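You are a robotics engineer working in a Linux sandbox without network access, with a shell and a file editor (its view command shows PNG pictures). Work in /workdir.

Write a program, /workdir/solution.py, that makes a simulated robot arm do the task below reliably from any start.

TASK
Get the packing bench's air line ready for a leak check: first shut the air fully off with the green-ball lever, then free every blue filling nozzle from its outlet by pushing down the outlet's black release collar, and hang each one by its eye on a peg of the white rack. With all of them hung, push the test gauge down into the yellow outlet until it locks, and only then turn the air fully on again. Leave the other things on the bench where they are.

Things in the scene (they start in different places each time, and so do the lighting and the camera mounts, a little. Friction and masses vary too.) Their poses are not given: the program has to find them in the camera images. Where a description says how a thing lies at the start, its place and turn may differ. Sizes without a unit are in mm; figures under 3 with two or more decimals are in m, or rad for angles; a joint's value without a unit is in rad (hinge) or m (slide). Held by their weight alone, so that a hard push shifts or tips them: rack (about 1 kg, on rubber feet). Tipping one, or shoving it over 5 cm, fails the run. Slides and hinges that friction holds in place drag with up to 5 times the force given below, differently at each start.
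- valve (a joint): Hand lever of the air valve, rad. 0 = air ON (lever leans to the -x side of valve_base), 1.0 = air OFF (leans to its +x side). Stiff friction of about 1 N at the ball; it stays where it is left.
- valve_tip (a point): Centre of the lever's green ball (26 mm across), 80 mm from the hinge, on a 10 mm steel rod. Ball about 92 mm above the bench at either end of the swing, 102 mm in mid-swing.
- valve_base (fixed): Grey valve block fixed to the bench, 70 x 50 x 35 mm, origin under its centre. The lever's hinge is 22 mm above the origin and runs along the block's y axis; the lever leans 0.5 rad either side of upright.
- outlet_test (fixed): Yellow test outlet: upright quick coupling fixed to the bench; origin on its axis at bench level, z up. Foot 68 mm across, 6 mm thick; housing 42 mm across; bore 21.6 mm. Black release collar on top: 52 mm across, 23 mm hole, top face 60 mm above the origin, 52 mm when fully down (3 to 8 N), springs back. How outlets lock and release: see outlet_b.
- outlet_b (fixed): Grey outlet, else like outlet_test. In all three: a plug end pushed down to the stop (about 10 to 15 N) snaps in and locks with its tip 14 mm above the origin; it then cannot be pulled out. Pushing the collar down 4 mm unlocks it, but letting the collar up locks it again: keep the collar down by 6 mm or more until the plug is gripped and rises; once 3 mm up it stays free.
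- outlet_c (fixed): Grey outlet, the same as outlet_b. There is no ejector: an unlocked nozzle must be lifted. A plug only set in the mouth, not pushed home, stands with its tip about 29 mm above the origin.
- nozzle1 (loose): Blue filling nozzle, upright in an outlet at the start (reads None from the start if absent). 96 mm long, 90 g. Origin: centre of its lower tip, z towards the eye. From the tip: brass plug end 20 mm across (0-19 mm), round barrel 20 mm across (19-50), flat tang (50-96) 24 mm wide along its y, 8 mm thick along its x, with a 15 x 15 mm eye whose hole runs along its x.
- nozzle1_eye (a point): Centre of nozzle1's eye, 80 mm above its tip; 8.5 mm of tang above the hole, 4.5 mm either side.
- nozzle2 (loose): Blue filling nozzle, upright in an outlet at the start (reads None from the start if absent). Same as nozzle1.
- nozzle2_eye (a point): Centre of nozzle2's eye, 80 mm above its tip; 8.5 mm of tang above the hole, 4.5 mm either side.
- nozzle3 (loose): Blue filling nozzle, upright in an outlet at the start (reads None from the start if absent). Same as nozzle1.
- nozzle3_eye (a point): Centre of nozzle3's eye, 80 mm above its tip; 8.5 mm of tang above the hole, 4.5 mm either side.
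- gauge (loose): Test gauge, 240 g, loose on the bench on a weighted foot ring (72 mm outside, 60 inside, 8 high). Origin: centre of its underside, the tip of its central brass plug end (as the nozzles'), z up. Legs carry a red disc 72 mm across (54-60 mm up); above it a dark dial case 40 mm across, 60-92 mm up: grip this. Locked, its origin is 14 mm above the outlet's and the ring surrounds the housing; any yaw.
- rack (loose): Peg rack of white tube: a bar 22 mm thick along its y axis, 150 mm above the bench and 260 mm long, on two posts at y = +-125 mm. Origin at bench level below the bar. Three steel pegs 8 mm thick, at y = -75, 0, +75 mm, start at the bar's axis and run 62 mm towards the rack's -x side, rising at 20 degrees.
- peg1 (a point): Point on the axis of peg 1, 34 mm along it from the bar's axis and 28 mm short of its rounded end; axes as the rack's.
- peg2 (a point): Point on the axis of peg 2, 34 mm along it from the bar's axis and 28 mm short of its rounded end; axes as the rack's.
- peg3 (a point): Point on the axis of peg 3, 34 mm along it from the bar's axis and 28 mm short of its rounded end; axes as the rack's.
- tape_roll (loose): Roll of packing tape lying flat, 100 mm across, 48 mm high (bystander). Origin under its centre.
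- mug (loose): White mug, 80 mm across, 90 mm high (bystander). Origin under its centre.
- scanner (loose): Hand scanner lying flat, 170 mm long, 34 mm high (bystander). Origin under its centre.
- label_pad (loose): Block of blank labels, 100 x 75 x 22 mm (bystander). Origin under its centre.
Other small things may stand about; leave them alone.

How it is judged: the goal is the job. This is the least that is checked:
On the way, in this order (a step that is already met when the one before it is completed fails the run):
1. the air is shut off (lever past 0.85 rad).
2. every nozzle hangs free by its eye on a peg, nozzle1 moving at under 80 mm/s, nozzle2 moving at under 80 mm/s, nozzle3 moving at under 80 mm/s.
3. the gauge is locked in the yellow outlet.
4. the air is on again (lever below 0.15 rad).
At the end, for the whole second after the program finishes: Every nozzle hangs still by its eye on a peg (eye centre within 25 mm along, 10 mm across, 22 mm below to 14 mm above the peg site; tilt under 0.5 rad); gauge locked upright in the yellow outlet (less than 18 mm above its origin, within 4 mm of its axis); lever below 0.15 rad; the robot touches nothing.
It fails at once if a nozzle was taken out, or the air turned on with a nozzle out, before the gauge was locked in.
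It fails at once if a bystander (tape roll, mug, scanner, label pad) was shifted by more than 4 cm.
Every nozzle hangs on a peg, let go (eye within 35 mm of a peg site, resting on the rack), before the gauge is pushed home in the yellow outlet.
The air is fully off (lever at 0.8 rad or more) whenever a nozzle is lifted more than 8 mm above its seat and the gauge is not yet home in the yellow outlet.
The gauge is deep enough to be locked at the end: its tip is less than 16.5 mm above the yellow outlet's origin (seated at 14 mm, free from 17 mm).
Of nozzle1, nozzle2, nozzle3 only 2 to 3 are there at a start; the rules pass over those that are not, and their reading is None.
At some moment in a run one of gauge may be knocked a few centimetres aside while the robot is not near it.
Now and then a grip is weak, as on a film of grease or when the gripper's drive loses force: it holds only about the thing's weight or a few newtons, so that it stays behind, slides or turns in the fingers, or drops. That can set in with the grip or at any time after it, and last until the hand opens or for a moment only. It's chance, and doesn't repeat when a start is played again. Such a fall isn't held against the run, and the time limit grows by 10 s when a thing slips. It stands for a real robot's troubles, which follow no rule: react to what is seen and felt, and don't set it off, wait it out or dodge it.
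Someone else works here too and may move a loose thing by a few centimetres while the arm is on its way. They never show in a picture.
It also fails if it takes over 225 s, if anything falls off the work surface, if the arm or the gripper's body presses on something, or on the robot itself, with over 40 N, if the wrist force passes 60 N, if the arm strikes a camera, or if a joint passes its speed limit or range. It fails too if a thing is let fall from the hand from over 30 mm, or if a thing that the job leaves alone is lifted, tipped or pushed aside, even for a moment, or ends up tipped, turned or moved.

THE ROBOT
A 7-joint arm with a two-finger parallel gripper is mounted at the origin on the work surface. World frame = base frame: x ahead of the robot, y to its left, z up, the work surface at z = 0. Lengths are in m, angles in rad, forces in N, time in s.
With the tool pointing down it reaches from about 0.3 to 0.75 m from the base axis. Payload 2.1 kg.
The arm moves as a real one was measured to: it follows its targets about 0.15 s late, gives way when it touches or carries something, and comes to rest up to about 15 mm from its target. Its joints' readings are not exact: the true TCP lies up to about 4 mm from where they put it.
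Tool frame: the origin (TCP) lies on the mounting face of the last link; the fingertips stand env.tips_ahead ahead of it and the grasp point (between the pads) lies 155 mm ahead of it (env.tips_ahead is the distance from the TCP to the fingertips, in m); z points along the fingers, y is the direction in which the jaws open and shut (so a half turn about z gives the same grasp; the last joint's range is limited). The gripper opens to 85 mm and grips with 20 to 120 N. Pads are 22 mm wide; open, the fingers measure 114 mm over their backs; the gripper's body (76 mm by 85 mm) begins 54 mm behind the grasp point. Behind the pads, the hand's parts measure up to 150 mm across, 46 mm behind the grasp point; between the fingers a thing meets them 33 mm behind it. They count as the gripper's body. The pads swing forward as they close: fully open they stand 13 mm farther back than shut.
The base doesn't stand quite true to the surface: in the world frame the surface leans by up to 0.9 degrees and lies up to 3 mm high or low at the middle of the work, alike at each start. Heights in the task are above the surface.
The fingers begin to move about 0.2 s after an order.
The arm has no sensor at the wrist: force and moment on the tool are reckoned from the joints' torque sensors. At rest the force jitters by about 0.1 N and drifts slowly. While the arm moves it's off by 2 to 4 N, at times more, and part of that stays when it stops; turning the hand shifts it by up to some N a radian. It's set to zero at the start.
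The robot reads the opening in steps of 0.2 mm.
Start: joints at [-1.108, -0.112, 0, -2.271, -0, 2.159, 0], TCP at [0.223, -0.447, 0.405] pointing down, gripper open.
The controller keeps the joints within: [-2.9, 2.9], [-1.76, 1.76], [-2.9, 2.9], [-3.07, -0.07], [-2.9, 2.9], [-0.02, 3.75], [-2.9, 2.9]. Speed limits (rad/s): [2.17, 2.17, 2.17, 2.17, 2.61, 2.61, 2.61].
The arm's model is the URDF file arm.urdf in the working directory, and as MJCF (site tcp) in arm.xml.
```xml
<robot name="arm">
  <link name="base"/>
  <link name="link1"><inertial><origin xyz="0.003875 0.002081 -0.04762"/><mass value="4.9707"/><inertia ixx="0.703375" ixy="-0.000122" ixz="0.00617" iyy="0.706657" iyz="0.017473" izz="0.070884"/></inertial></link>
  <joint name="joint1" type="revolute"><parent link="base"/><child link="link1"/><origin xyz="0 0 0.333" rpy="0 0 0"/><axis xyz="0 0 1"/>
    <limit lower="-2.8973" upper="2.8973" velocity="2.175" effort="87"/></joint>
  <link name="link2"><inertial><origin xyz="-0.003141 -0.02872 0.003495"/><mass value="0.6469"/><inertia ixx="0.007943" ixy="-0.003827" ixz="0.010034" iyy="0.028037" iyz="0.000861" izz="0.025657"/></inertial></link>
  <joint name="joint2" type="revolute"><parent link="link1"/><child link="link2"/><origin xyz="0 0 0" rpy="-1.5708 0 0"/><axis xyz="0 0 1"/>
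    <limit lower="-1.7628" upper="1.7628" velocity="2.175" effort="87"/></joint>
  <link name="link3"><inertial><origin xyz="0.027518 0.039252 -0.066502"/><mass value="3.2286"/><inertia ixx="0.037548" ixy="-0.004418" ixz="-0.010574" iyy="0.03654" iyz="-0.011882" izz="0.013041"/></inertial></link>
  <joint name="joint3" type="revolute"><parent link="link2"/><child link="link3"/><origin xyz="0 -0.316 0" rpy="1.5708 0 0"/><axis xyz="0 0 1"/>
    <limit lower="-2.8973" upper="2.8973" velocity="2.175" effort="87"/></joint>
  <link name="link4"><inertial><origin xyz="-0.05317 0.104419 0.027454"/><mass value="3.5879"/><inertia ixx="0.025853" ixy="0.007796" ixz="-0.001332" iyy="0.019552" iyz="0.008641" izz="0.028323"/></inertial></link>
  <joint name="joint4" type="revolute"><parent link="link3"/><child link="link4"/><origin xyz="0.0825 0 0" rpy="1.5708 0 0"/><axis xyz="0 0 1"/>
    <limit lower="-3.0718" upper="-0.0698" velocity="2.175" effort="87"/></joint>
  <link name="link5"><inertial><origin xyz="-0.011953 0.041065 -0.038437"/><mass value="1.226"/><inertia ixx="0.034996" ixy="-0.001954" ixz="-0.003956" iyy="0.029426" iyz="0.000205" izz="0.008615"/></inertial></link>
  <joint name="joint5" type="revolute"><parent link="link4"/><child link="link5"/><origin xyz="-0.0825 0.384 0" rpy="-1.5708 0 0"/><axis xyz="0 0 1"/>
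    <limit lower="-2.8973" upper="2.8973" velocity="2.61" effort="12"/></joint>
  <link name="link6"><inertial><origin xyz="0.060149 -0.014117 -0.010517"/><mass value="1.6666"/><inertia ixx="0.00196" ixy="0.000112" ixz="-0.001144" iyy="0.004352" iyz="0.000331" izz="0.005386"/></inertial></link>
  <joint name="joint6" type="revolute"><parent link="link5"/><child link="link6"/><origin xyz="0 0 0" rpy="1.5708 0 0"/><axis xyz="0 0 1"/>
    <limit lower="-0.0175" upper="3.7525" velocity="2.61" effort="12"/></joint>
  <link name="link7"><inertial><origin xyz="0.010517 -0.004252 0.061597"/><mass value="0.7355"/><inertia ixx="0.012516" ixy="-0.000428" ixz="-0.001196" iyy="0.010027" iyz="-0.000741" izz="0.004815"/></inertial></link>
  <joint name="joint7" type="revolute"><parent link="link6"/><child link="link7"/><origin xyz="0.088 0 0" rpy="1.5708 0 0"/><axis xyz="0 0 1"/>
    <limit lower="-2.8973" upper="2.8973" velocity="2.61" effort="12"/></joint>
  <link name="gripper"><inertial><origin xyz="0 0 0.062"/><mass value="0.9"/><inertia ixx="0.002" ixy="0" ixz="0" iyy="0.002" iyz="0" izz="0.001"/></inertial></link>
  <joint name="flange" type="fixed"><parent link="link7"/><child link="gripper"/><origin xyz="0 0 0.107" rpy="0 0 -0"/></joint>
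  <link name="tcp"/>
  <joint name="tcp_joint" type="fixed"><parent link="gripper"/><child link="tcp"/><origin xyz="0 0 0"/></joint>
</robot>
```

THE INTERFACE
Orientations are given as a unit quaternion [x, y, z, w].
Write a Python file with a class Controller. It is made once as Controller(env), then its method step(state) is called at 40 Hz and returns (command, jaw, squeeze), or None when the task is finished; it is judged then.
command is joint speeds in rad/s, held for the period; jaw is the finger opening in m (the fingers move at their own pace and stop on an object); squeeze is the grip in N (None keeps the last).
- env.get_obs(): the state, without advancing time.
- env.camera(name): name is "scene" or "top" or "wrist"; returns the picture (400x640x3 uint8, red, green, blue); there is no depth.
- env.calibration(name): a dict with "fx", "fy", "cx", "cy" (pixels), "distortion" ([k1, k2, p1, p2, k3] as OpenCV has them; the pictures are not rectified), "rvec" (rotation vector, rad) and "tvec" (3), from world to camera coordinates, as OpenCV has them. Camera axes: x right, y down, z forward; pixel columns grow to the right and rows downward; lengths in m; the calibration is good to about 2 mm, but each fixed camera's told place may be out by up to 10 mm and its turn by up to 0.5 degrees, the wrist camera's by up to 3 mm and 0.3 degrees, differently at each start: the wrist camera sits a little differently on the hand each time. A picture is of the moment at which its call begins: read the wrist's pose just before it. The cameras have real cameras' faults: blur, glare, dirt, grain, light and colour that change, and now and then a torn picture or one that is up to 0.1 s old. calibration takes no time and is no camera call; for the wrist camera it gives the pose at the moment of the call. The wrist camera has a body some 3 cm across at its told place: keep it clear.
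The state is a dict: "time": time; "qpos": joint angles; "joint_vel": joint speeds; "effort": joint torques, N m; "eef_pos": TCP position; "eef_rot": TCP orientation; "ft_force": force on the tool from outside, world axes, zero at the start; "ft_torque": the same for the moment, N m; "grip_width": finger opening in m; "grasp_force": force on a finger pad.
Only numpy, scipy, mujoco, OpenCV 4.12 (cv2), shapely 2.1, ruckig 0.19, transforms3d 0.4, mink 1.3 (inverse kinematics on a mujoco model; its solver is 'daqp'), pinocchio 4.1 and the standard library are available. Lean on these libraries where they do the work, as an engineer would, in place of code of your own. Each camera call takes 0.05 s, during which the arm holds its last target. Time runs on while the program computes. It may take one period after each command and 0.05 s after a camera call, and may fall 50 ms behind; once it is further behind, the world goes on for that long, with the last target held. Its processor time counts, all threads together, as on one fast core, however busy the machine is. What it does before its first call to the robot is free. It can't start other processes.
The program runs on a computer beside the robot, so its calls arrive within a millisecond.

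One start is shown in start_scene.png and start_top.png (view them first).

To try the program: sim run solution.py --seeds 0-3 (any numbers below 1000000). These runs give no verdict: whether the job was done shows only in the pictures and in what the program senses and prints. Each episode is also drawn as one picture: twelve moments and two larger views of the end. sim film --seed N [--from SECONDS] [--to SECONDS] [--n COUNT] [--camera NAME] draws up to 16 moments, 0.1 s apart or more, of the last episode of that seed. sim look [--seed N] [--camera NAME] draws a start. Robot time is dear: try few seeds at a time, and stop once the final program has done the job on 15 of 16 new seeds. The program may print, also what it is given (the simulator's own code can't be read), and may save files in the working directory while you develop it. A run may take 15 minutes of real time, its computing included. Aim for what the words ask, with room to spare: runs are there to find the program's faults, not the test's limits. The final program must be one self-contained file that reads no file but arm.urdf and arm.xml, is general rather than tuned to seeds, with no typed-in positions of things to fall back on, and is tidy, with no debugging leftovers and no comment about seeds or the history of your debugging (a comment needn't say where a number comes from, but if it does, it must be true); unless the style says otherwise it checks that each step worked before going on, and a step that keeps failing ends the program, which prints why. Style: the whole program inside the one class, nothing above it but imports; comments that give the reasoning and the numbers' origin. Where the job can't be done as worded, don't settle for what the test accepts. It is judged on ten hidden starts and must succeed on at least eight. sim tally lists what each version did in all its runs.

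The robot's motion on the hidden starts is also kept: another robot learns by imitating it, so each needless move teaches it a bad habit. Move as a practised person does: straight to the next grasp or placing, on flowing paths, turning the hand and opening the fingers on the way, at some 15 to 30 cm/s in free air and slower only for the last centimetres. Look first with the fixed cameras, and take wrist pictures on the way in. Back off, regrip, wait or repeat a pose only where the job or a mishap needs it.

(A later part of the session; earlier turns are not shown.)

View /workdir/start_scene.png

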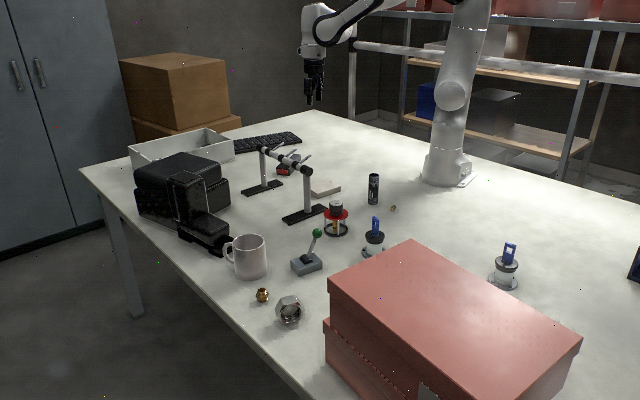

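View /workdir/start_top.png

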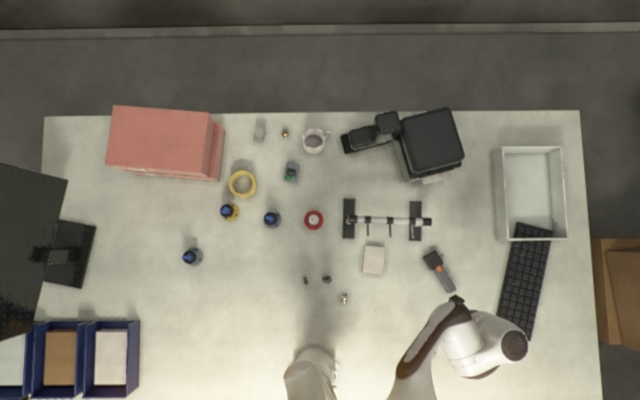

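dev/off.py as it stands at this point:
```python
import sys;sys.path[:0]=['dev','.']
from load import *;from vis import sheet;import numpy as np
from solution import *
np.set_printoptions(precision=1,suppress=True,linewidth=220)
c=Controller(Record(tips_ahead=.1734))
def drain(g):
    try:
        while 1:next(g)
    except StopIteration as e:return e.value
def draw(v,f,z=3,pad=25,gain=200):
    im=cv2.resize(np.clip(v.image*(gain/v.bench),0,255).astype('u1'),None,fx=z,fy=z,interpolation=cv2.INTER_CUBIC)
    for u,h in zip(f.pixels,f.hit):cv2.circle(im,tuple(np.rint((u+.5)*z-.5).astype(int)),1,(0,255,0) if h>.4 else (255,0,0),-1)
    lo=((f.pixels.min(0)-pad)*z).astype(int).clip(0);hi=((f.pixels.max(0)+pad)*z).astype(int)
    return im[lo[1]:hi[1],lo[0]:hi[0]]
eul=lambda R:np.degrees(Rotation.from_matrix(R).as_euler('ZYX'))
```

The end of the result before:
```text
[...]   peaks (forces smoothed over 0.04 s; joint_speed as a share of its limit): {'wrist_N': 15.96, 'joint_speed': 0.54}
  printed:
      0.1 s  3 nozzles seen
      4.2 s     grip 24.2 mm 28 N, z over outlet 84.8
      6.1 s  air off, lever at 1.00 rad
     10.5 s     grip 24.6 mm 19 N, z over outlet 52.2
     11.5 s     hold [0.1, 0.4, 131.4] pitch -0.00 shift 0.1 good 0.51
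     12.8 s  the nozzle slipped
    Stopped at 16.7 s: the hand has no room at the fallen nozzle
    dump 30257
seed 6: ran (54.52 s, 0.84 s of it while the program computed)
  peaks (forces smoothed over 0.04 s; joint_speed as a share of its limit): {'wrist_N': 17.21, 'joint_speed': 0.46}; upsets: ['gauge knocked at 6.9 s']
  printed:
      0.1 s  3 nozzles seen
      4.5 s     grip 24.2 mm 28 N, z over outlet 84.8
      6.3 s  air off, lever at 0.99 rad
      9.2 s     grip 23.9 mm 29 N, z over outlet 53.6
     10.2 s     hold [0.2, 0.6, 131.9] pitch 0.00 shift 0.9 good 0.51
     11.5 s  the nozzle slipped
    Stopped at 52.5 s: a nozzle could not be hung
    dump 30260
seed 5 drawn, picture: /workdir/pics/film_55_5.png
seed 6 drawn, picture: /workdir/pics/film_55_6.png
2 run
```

```bash
cd /workdir && python3 dev/rep.py 5 11 20 | cut -c1-170; cp pics/a.png pics/c.png; python3 dev/rep.py 6 11 22 | cut -c1-170
```

View /workdir/pics/c.png

View /workdir/pics/a.png

View /workdir/pics/film_55_6.png

```text
mount [-2.6 -1.3  2. ]
 12.8 #14 rack   1 v0.27 est [ 560.7 -270.1  163.4] [-7.1 -0.  -0.7] fit-est [-0.3 -0.7  0.1] 0.82 n84 sq [ 1.7 -0.4 -4.8 -2.8  5.  -0.7] sz-0.0 sh [  0.5 -11.5   1.2]
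 16.2 #15 fallen 1 v0.28 est [ 486.5 -122.8   12. ] [106.5   0.1  -0.7] fit-est [-4.3  1.1  1.6] 0.59 n106 sq [ 1.5 -0.3 -4.2  0.2  3.7 -0.4] sz-0.2 sh [  0.8 -11.6   1.2
 16.4 #16 fallen 1 v0.19 est [ 485.1 -123.1    8.4] [105.5   0.1  -0.7] fit-est [ 0.1 -0.1 -1.9] 0.74 n142 sq [ 1.5 -0.5 -4.3 -0.   3.6 -0.4] sz-0.1 sh [  0.7 -11.8   1.3
 16.6 #17 fallen 1 v0.14 est [ 484.5 -122.9    8.6] [105.3   0.1  -0.7] fit-est [ 0.2  0.4 -0.5] 0.78 n155 sq [ 1.6 -0.6 -4.4 -0.3  3.6 -0.5] sz-0.1 sh [  0.7 -11.9   1.3
mount [-0.1 -1.5 -1.5]
 11.0 #14 outlet 1 v0.30 est [434.7 131.2  68.6] [30.2 -0.2 -0.7] fit-est [-0.3 -0.2 -3.1] 0.85 n114 sq [ 3.8  0.1 -4.  -2.3  1.3 -0.4] sz0.9 sh [  0.4 -10.7  -4.5]
 15.2 #16 fallen 0 v0.26 est [550.  -39.2  11. ] [ 0.  -0.3 -0.6] fit-est [-4.6  1.9 -0. ] 0.40 n122 sq [ 3.8  0.1 -4.  -2.3  1.3 -0.4] sz0.0 sh [  0.4 -10.7  -4.5]
 15.6 #17 fallen 0 v0.21 est [550.  -39.2  11. ] [ 0.  -0.3 -0.6] fit-est [-5.1  9.4 -5.4] 0.25 n150 sq [ 3.8  0.1 -4.  -2.3  1.3 -0.4] sz0.0 sh [  0.4 -10.7  -4.5]
 15.9 #18 fallen 0 v0.12 est [550.  -39.2  11. ] [ 0.  -0.3 -0.6] fit-est [-5.7  9.2 -4. ] 0.22 n175 sq [ 3.8  0.1 -4.  -2.3  1.3 -0.4] sz0.0 sh [  0.4 -10.7  -4.5]
 16.2 #19 fallen 0 v0.02 est [550.  -39.2  11. ] [ 0.  -0.3 -0.6] fit-est [-4.9  9.4 -5.8] 0.23 n183 sq [ 3.8  0.1 -4.  -2.3  1.3 -0.4] sz0.0 sh [  0.4 -10.7  -4.5]
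 16.5 #20 fallen 0 v0.00 est [550.  -39.2  11. ] [ 0.  -0.3 -0.6] fit-est [-5.6 10.2 -5.2] 0.21 n190 sq [ 3.8  0.1 -4.  -2.3  1.3 -0.4] sz0.0 sh [  0.4 -10.7  -4.5]
 16.9 #21 fallen 0 v0.00 est [550.  -39.2  11. ] [ 0.  -0.3 -0.6] fit-est [-6.5  9.7 -0.2] 0.20 n191 sq [ 3.8  0.1 -4.  -2.3  1.3 -0.4] sz0.0 sh [  0.4 -10.7  -4.5]
 17.2 #22 fallen 0 v0.00 est [550.  -39.2  11. ] [ 0.  -0.3 -0.6] fit-est [-5.5  9.9 -5.2] 0.23 n189 sq [ 3.8  0.1 -4.  -2.3  1.3 -0.4] sz0.0 sh [  0.4 -10.7  -4.5]
 17.5 #23 fallen 0 v0.00 est [550.  -39.2  11. ] [ 0.  -0.3 -0.6] fit-est [-5.7  9.8 -4.2] 0.25 n189 sq [ 3.8  0.1 -4.  -2.3  1.3 -0.4] sz0.0 sh [  0.4 -10.7  -4.5]
 21.1 #24 fallen 0 v0.26 est [550.  -39.2  11. ] [ 0.  -0.3 -0.6] fit-est [-4.9  2.1 -0.5] 0.37 n128 sq [ 3.8  0.1 -4.  -2.3  1.3 -0.4] sz0.0 sh [  0.4 -10.7  -4.5]
 21.4 #25 fallen 0 v0.20 est [550.  -39.2  11. ] [ 0.  -0.3 -0.6] fit-est [-5.7  8.8 -3.9] 0.23 n148 sq [ 3.8  0.1 -4.  -2.3  1.3 -0.4] sz0.0 sh [  0.4 -10.7  -4.5]
 21.7 #26 fallen 0 v0.11 est [550.  -39.2  11. ] [ 0.  -0.3 -0.6] fit-est [-5.6  9.4 -5.3] 0.21 n175 sq [ 3.8  0.1 -4.  -2.3  1.3 -0.4] sz0.0 sh [  0.4 -10.7  -4.5]
```

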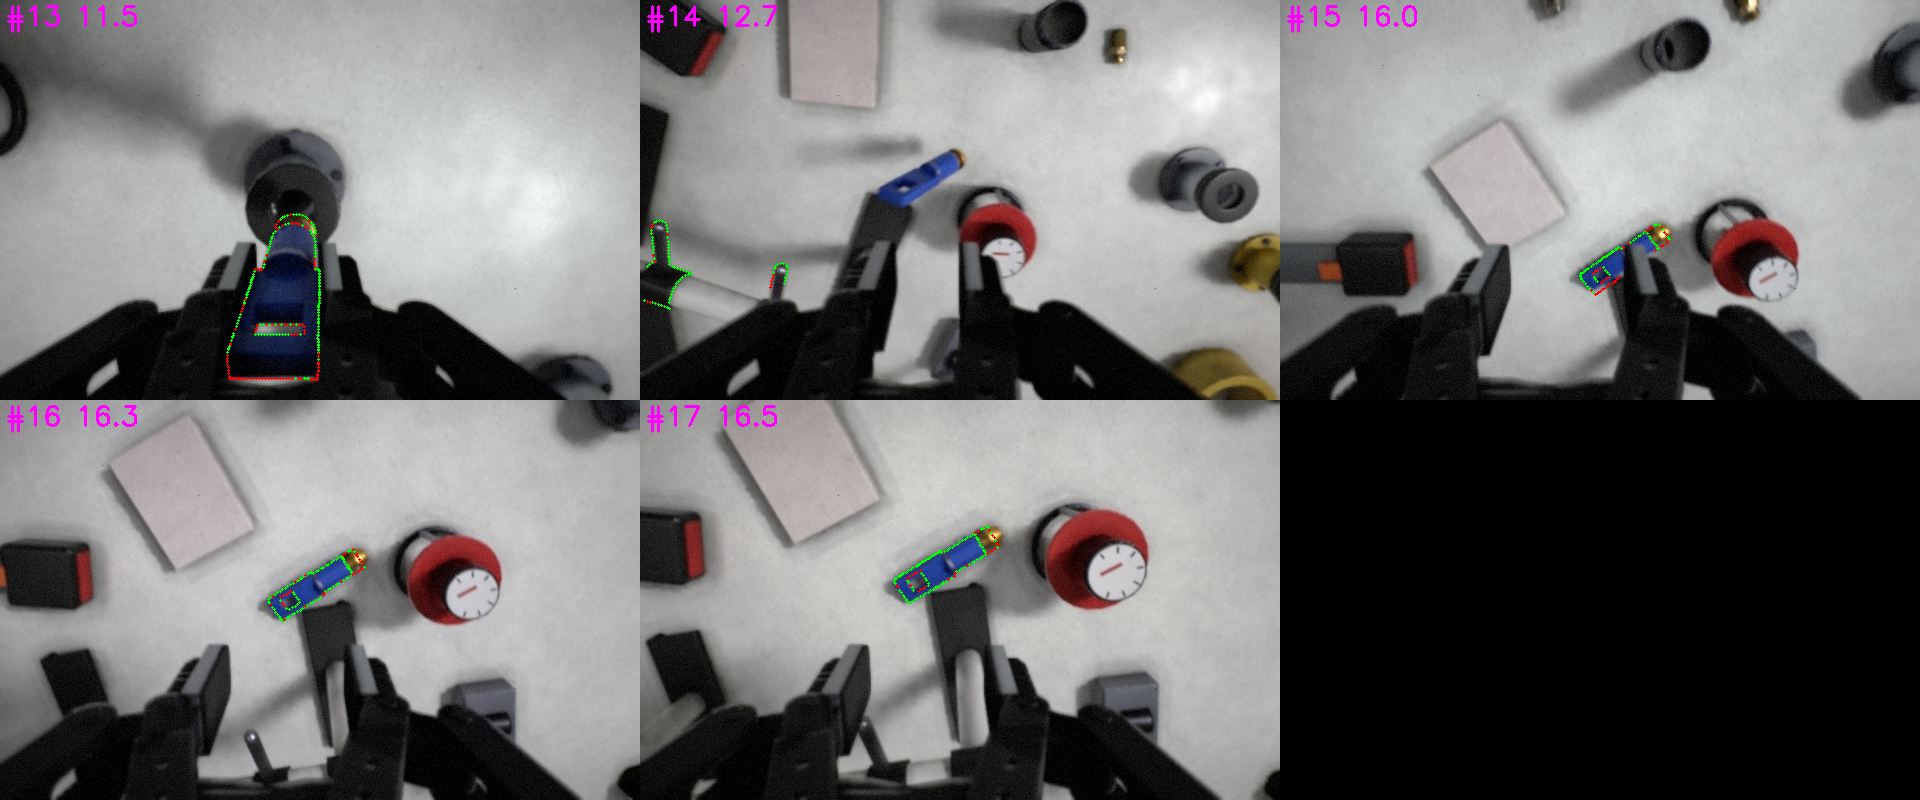

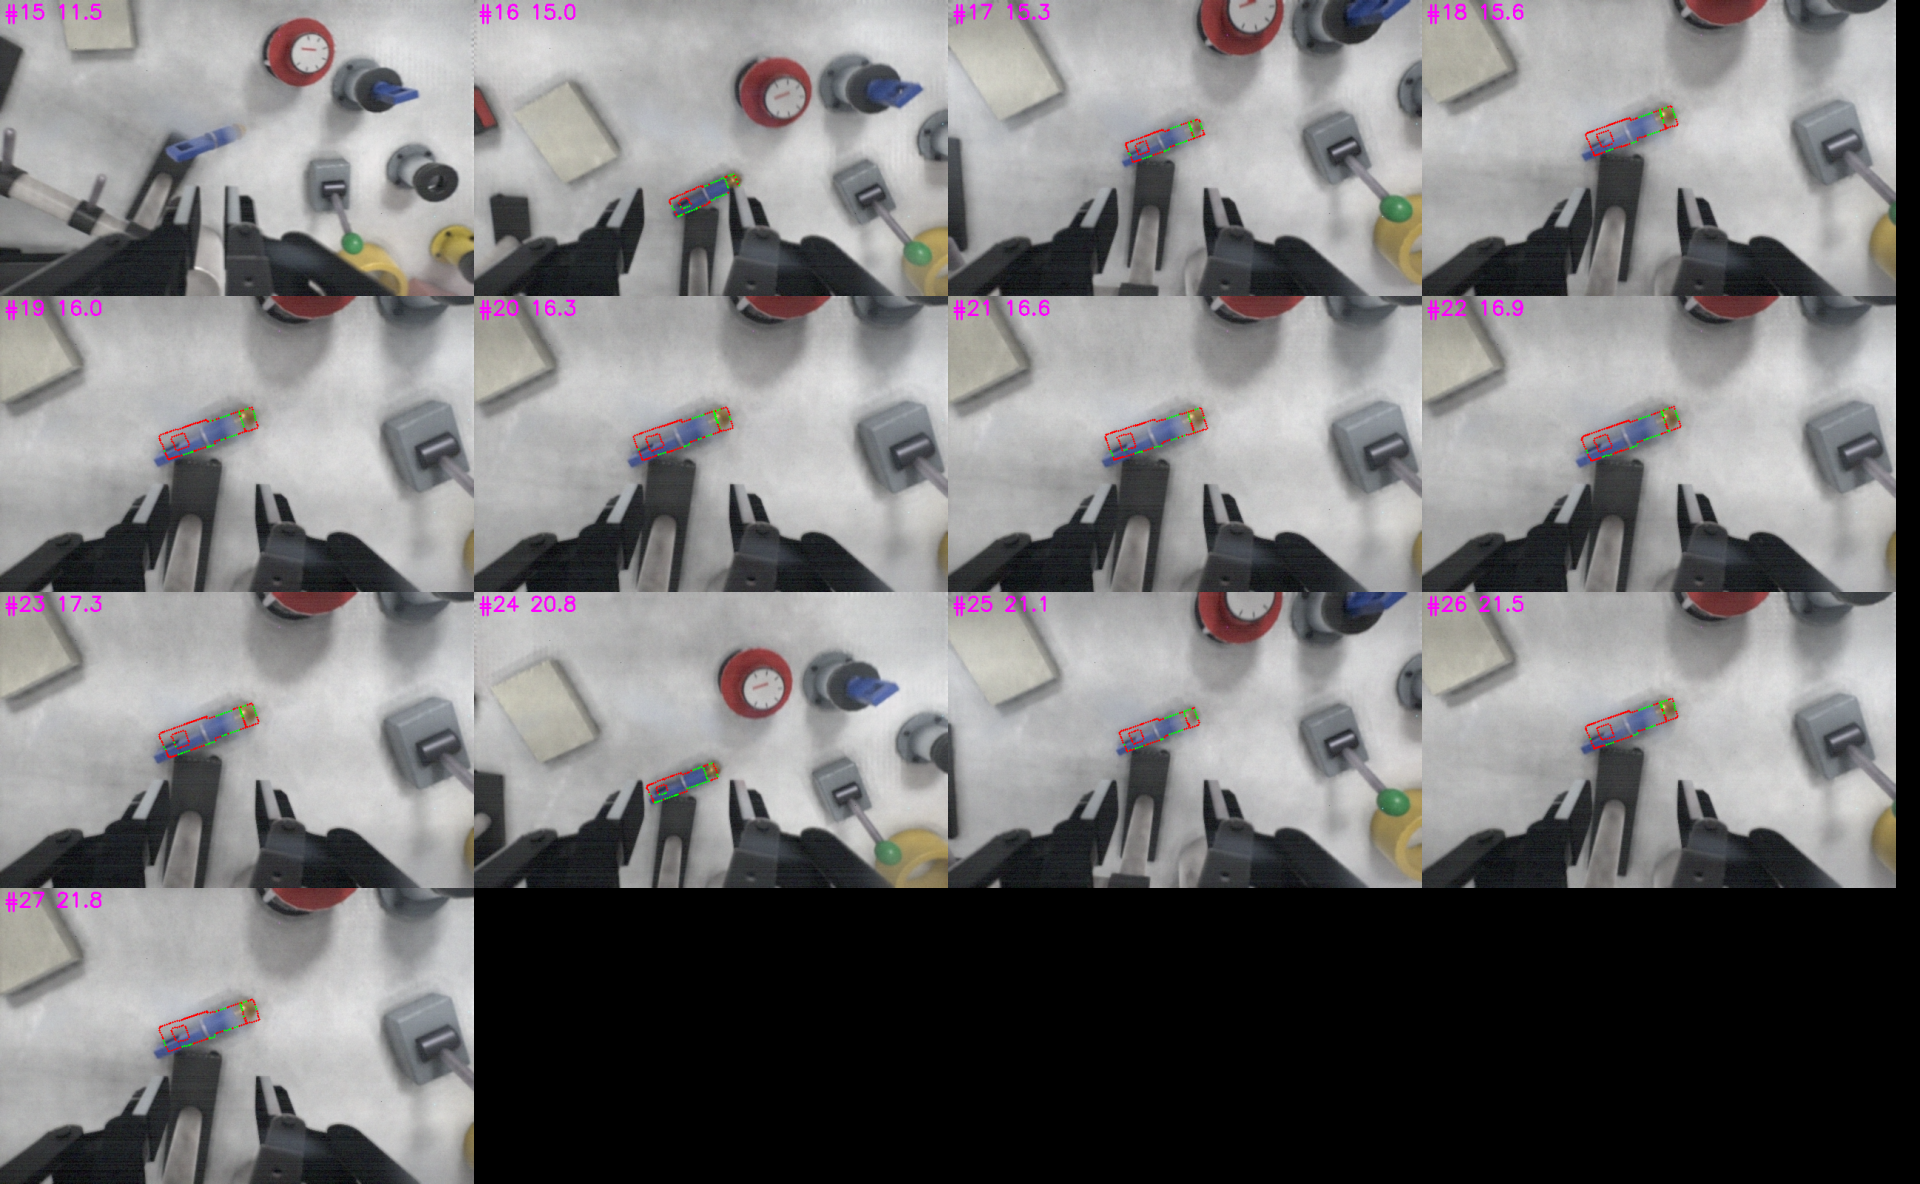

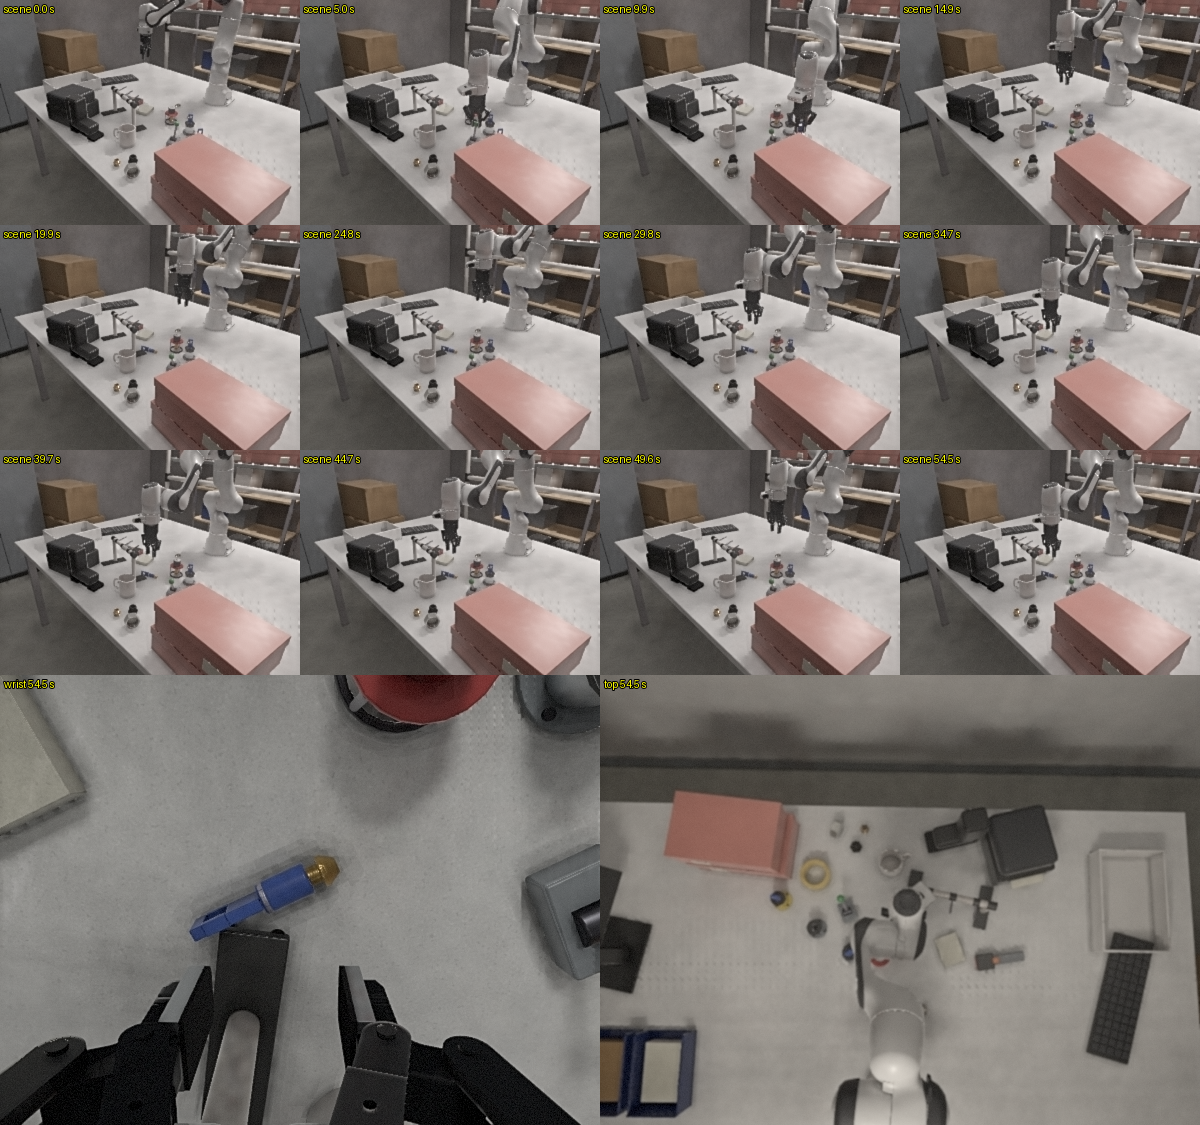

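```bash
cd /workdir && cat > dev/t17.py <<'E'
from off import *
import time
L=[]
for sd,ts in((6,(15,18)),(5,(15,18))):
  d=load(sd)
  for k in d['looks']:
    if k.after.name.startswith('fallen') and ts[0]<k.t<ts[1]:
        v=d['pics'][k.n];o=[];best=None
        for roll in np.arange(4)*np.pi/4:
            R=c.LYING_R@c.turn(roll);S=[(pa,part@R.T+c.LYING_P) for pa,part in c.NOZZLE];t=time.time()
            R,p=drain(c.search(v,S,[(c.turn(.26*j),k.before.p) for j in range(-12,13)],60))
            f=drain(c.fit(v,S,R,p,[.01,.01,.005,.01,.01,.2]));o.append('%.2f/%.2f %4.0f %s|'%(f.good,f.by_paint[c.BLUE],eul(f.R)[0],f.p*1e3))
            if not best or f.good>best.good:best=f
        print(sd,k.n,*o,'%.2f'%(time.time()-t));L.append(draw(v,best))
sheet(L,'pics/a.png')
E
python3 dev/t17.py
```

View /workdir/pics/a.png

```text
6 16 0.42/0.41  108 [545.5 -37.5   0.6]| 0.44/0.41  107 [544.7 -37.7   2.6]| 0.80/0.84  113 [544.1 -37.3   3.7]| 0.79/0.85  114 [544.1 -36.5   2.8]| 0.23
6 17 0.28/0.27  106 [545.2 -29.8  -5.3]| 0.29/0.27  105 [544.6 -30.   -2.6]| 0.57/0.62  112 [543.3 -30.1   0.3]| 0.29/0.33  120 [543.6 -30.4  -3.6]| 0.25
6 18 0.25/0.22  104 [543.9 -30.2  -0.3]| 0.25/0.21  106 [543.8 -30.2  -0.6]| 0.58/0.66  113 [546.4 -33.   -8. ]| 0.39/0.38  120 [544.3 -31.1  -5.4]| 0.24
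6 19 0.25/0.22  105 [544.9 -29.8  -5.4]| 0.27/0.25  105 [544.2 -29.8  -1.8]| 0.59/0.65  112 [544.  -30.2  -1. ]| 0.39/0.38  120 [544.  -30.4  -4.2]| 0.23
6 20 0.18/0.16  104 [544.5 -29.   -4.5]| 0.22/0.22  105 [543.6 -29.2  -1.2]| 0.56/0.64  112 [545.6 -32.1  -4.5]| 0.35/0.34  120 [544.5 -30.3  -5.6]| 0.26
6 21 0.23/0.23  103 [543.4 -29.7   1.3]| 0.25/0.26  104 [544.2 -29.4  -1.7]| 0.31/0.33  116 [543.7 -30.4  -1.2]| 0.32/0.31  120 [543.8 -30.6  -2.9]| 0.31
6 22 0.24/0.23  103 [544.8 -29.3  -3.5]| 0.25/0.23  105 [544.9 -29.4  -4.5]| 0.61/0.66  112 [543.3 -29.3   0.6]| 0.32/0.31  121 [545.2 -30.1  -9.7]| 0.25
6 23 0.25/0.23  106 [544.4 -29.4  -3. ]| 0.30/0.29  106 [543.8 -29.4  -0.3]| 0.58/0.64  113 [544.  -30.1  -1.7]| 0.32/0.31  121 [545.2 -29.9  -9.5]| 0.23
5 15 0.58/0.57  106 [ 482.5 -121.8    2.8]| 0.51/0.50  106 [ 482.1 -121.7    4.2]| 0.58/0.57  103 [ 482.5 -121.3    0.4]| 0.62/0.61  103 [ 481.3 -121.7    3.1]| 0.19
5 16 0.68/0.74  105 [ 485.2 -123.2   -3.1]| 0.77/0.83  105 [ 485.7 -123.1   -5.7]| 0.46/0.46  100 [ 483.9 -122.8   -0.9]| 0.62/0.66  104 [ 483.8 -122.7    2. ]| 0.22
5 17 0.76/0.81  105 [ 484.7 -122.6   -1.7]| 0.82/0.88  105 [ 485.2 -122.2   -5.1]| 0.49/0.49   99 [ 483.4 -122.2   -0.2]| 0.65/0.66  104 [ 483.7 -122.1    3.1]| 0.24
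```

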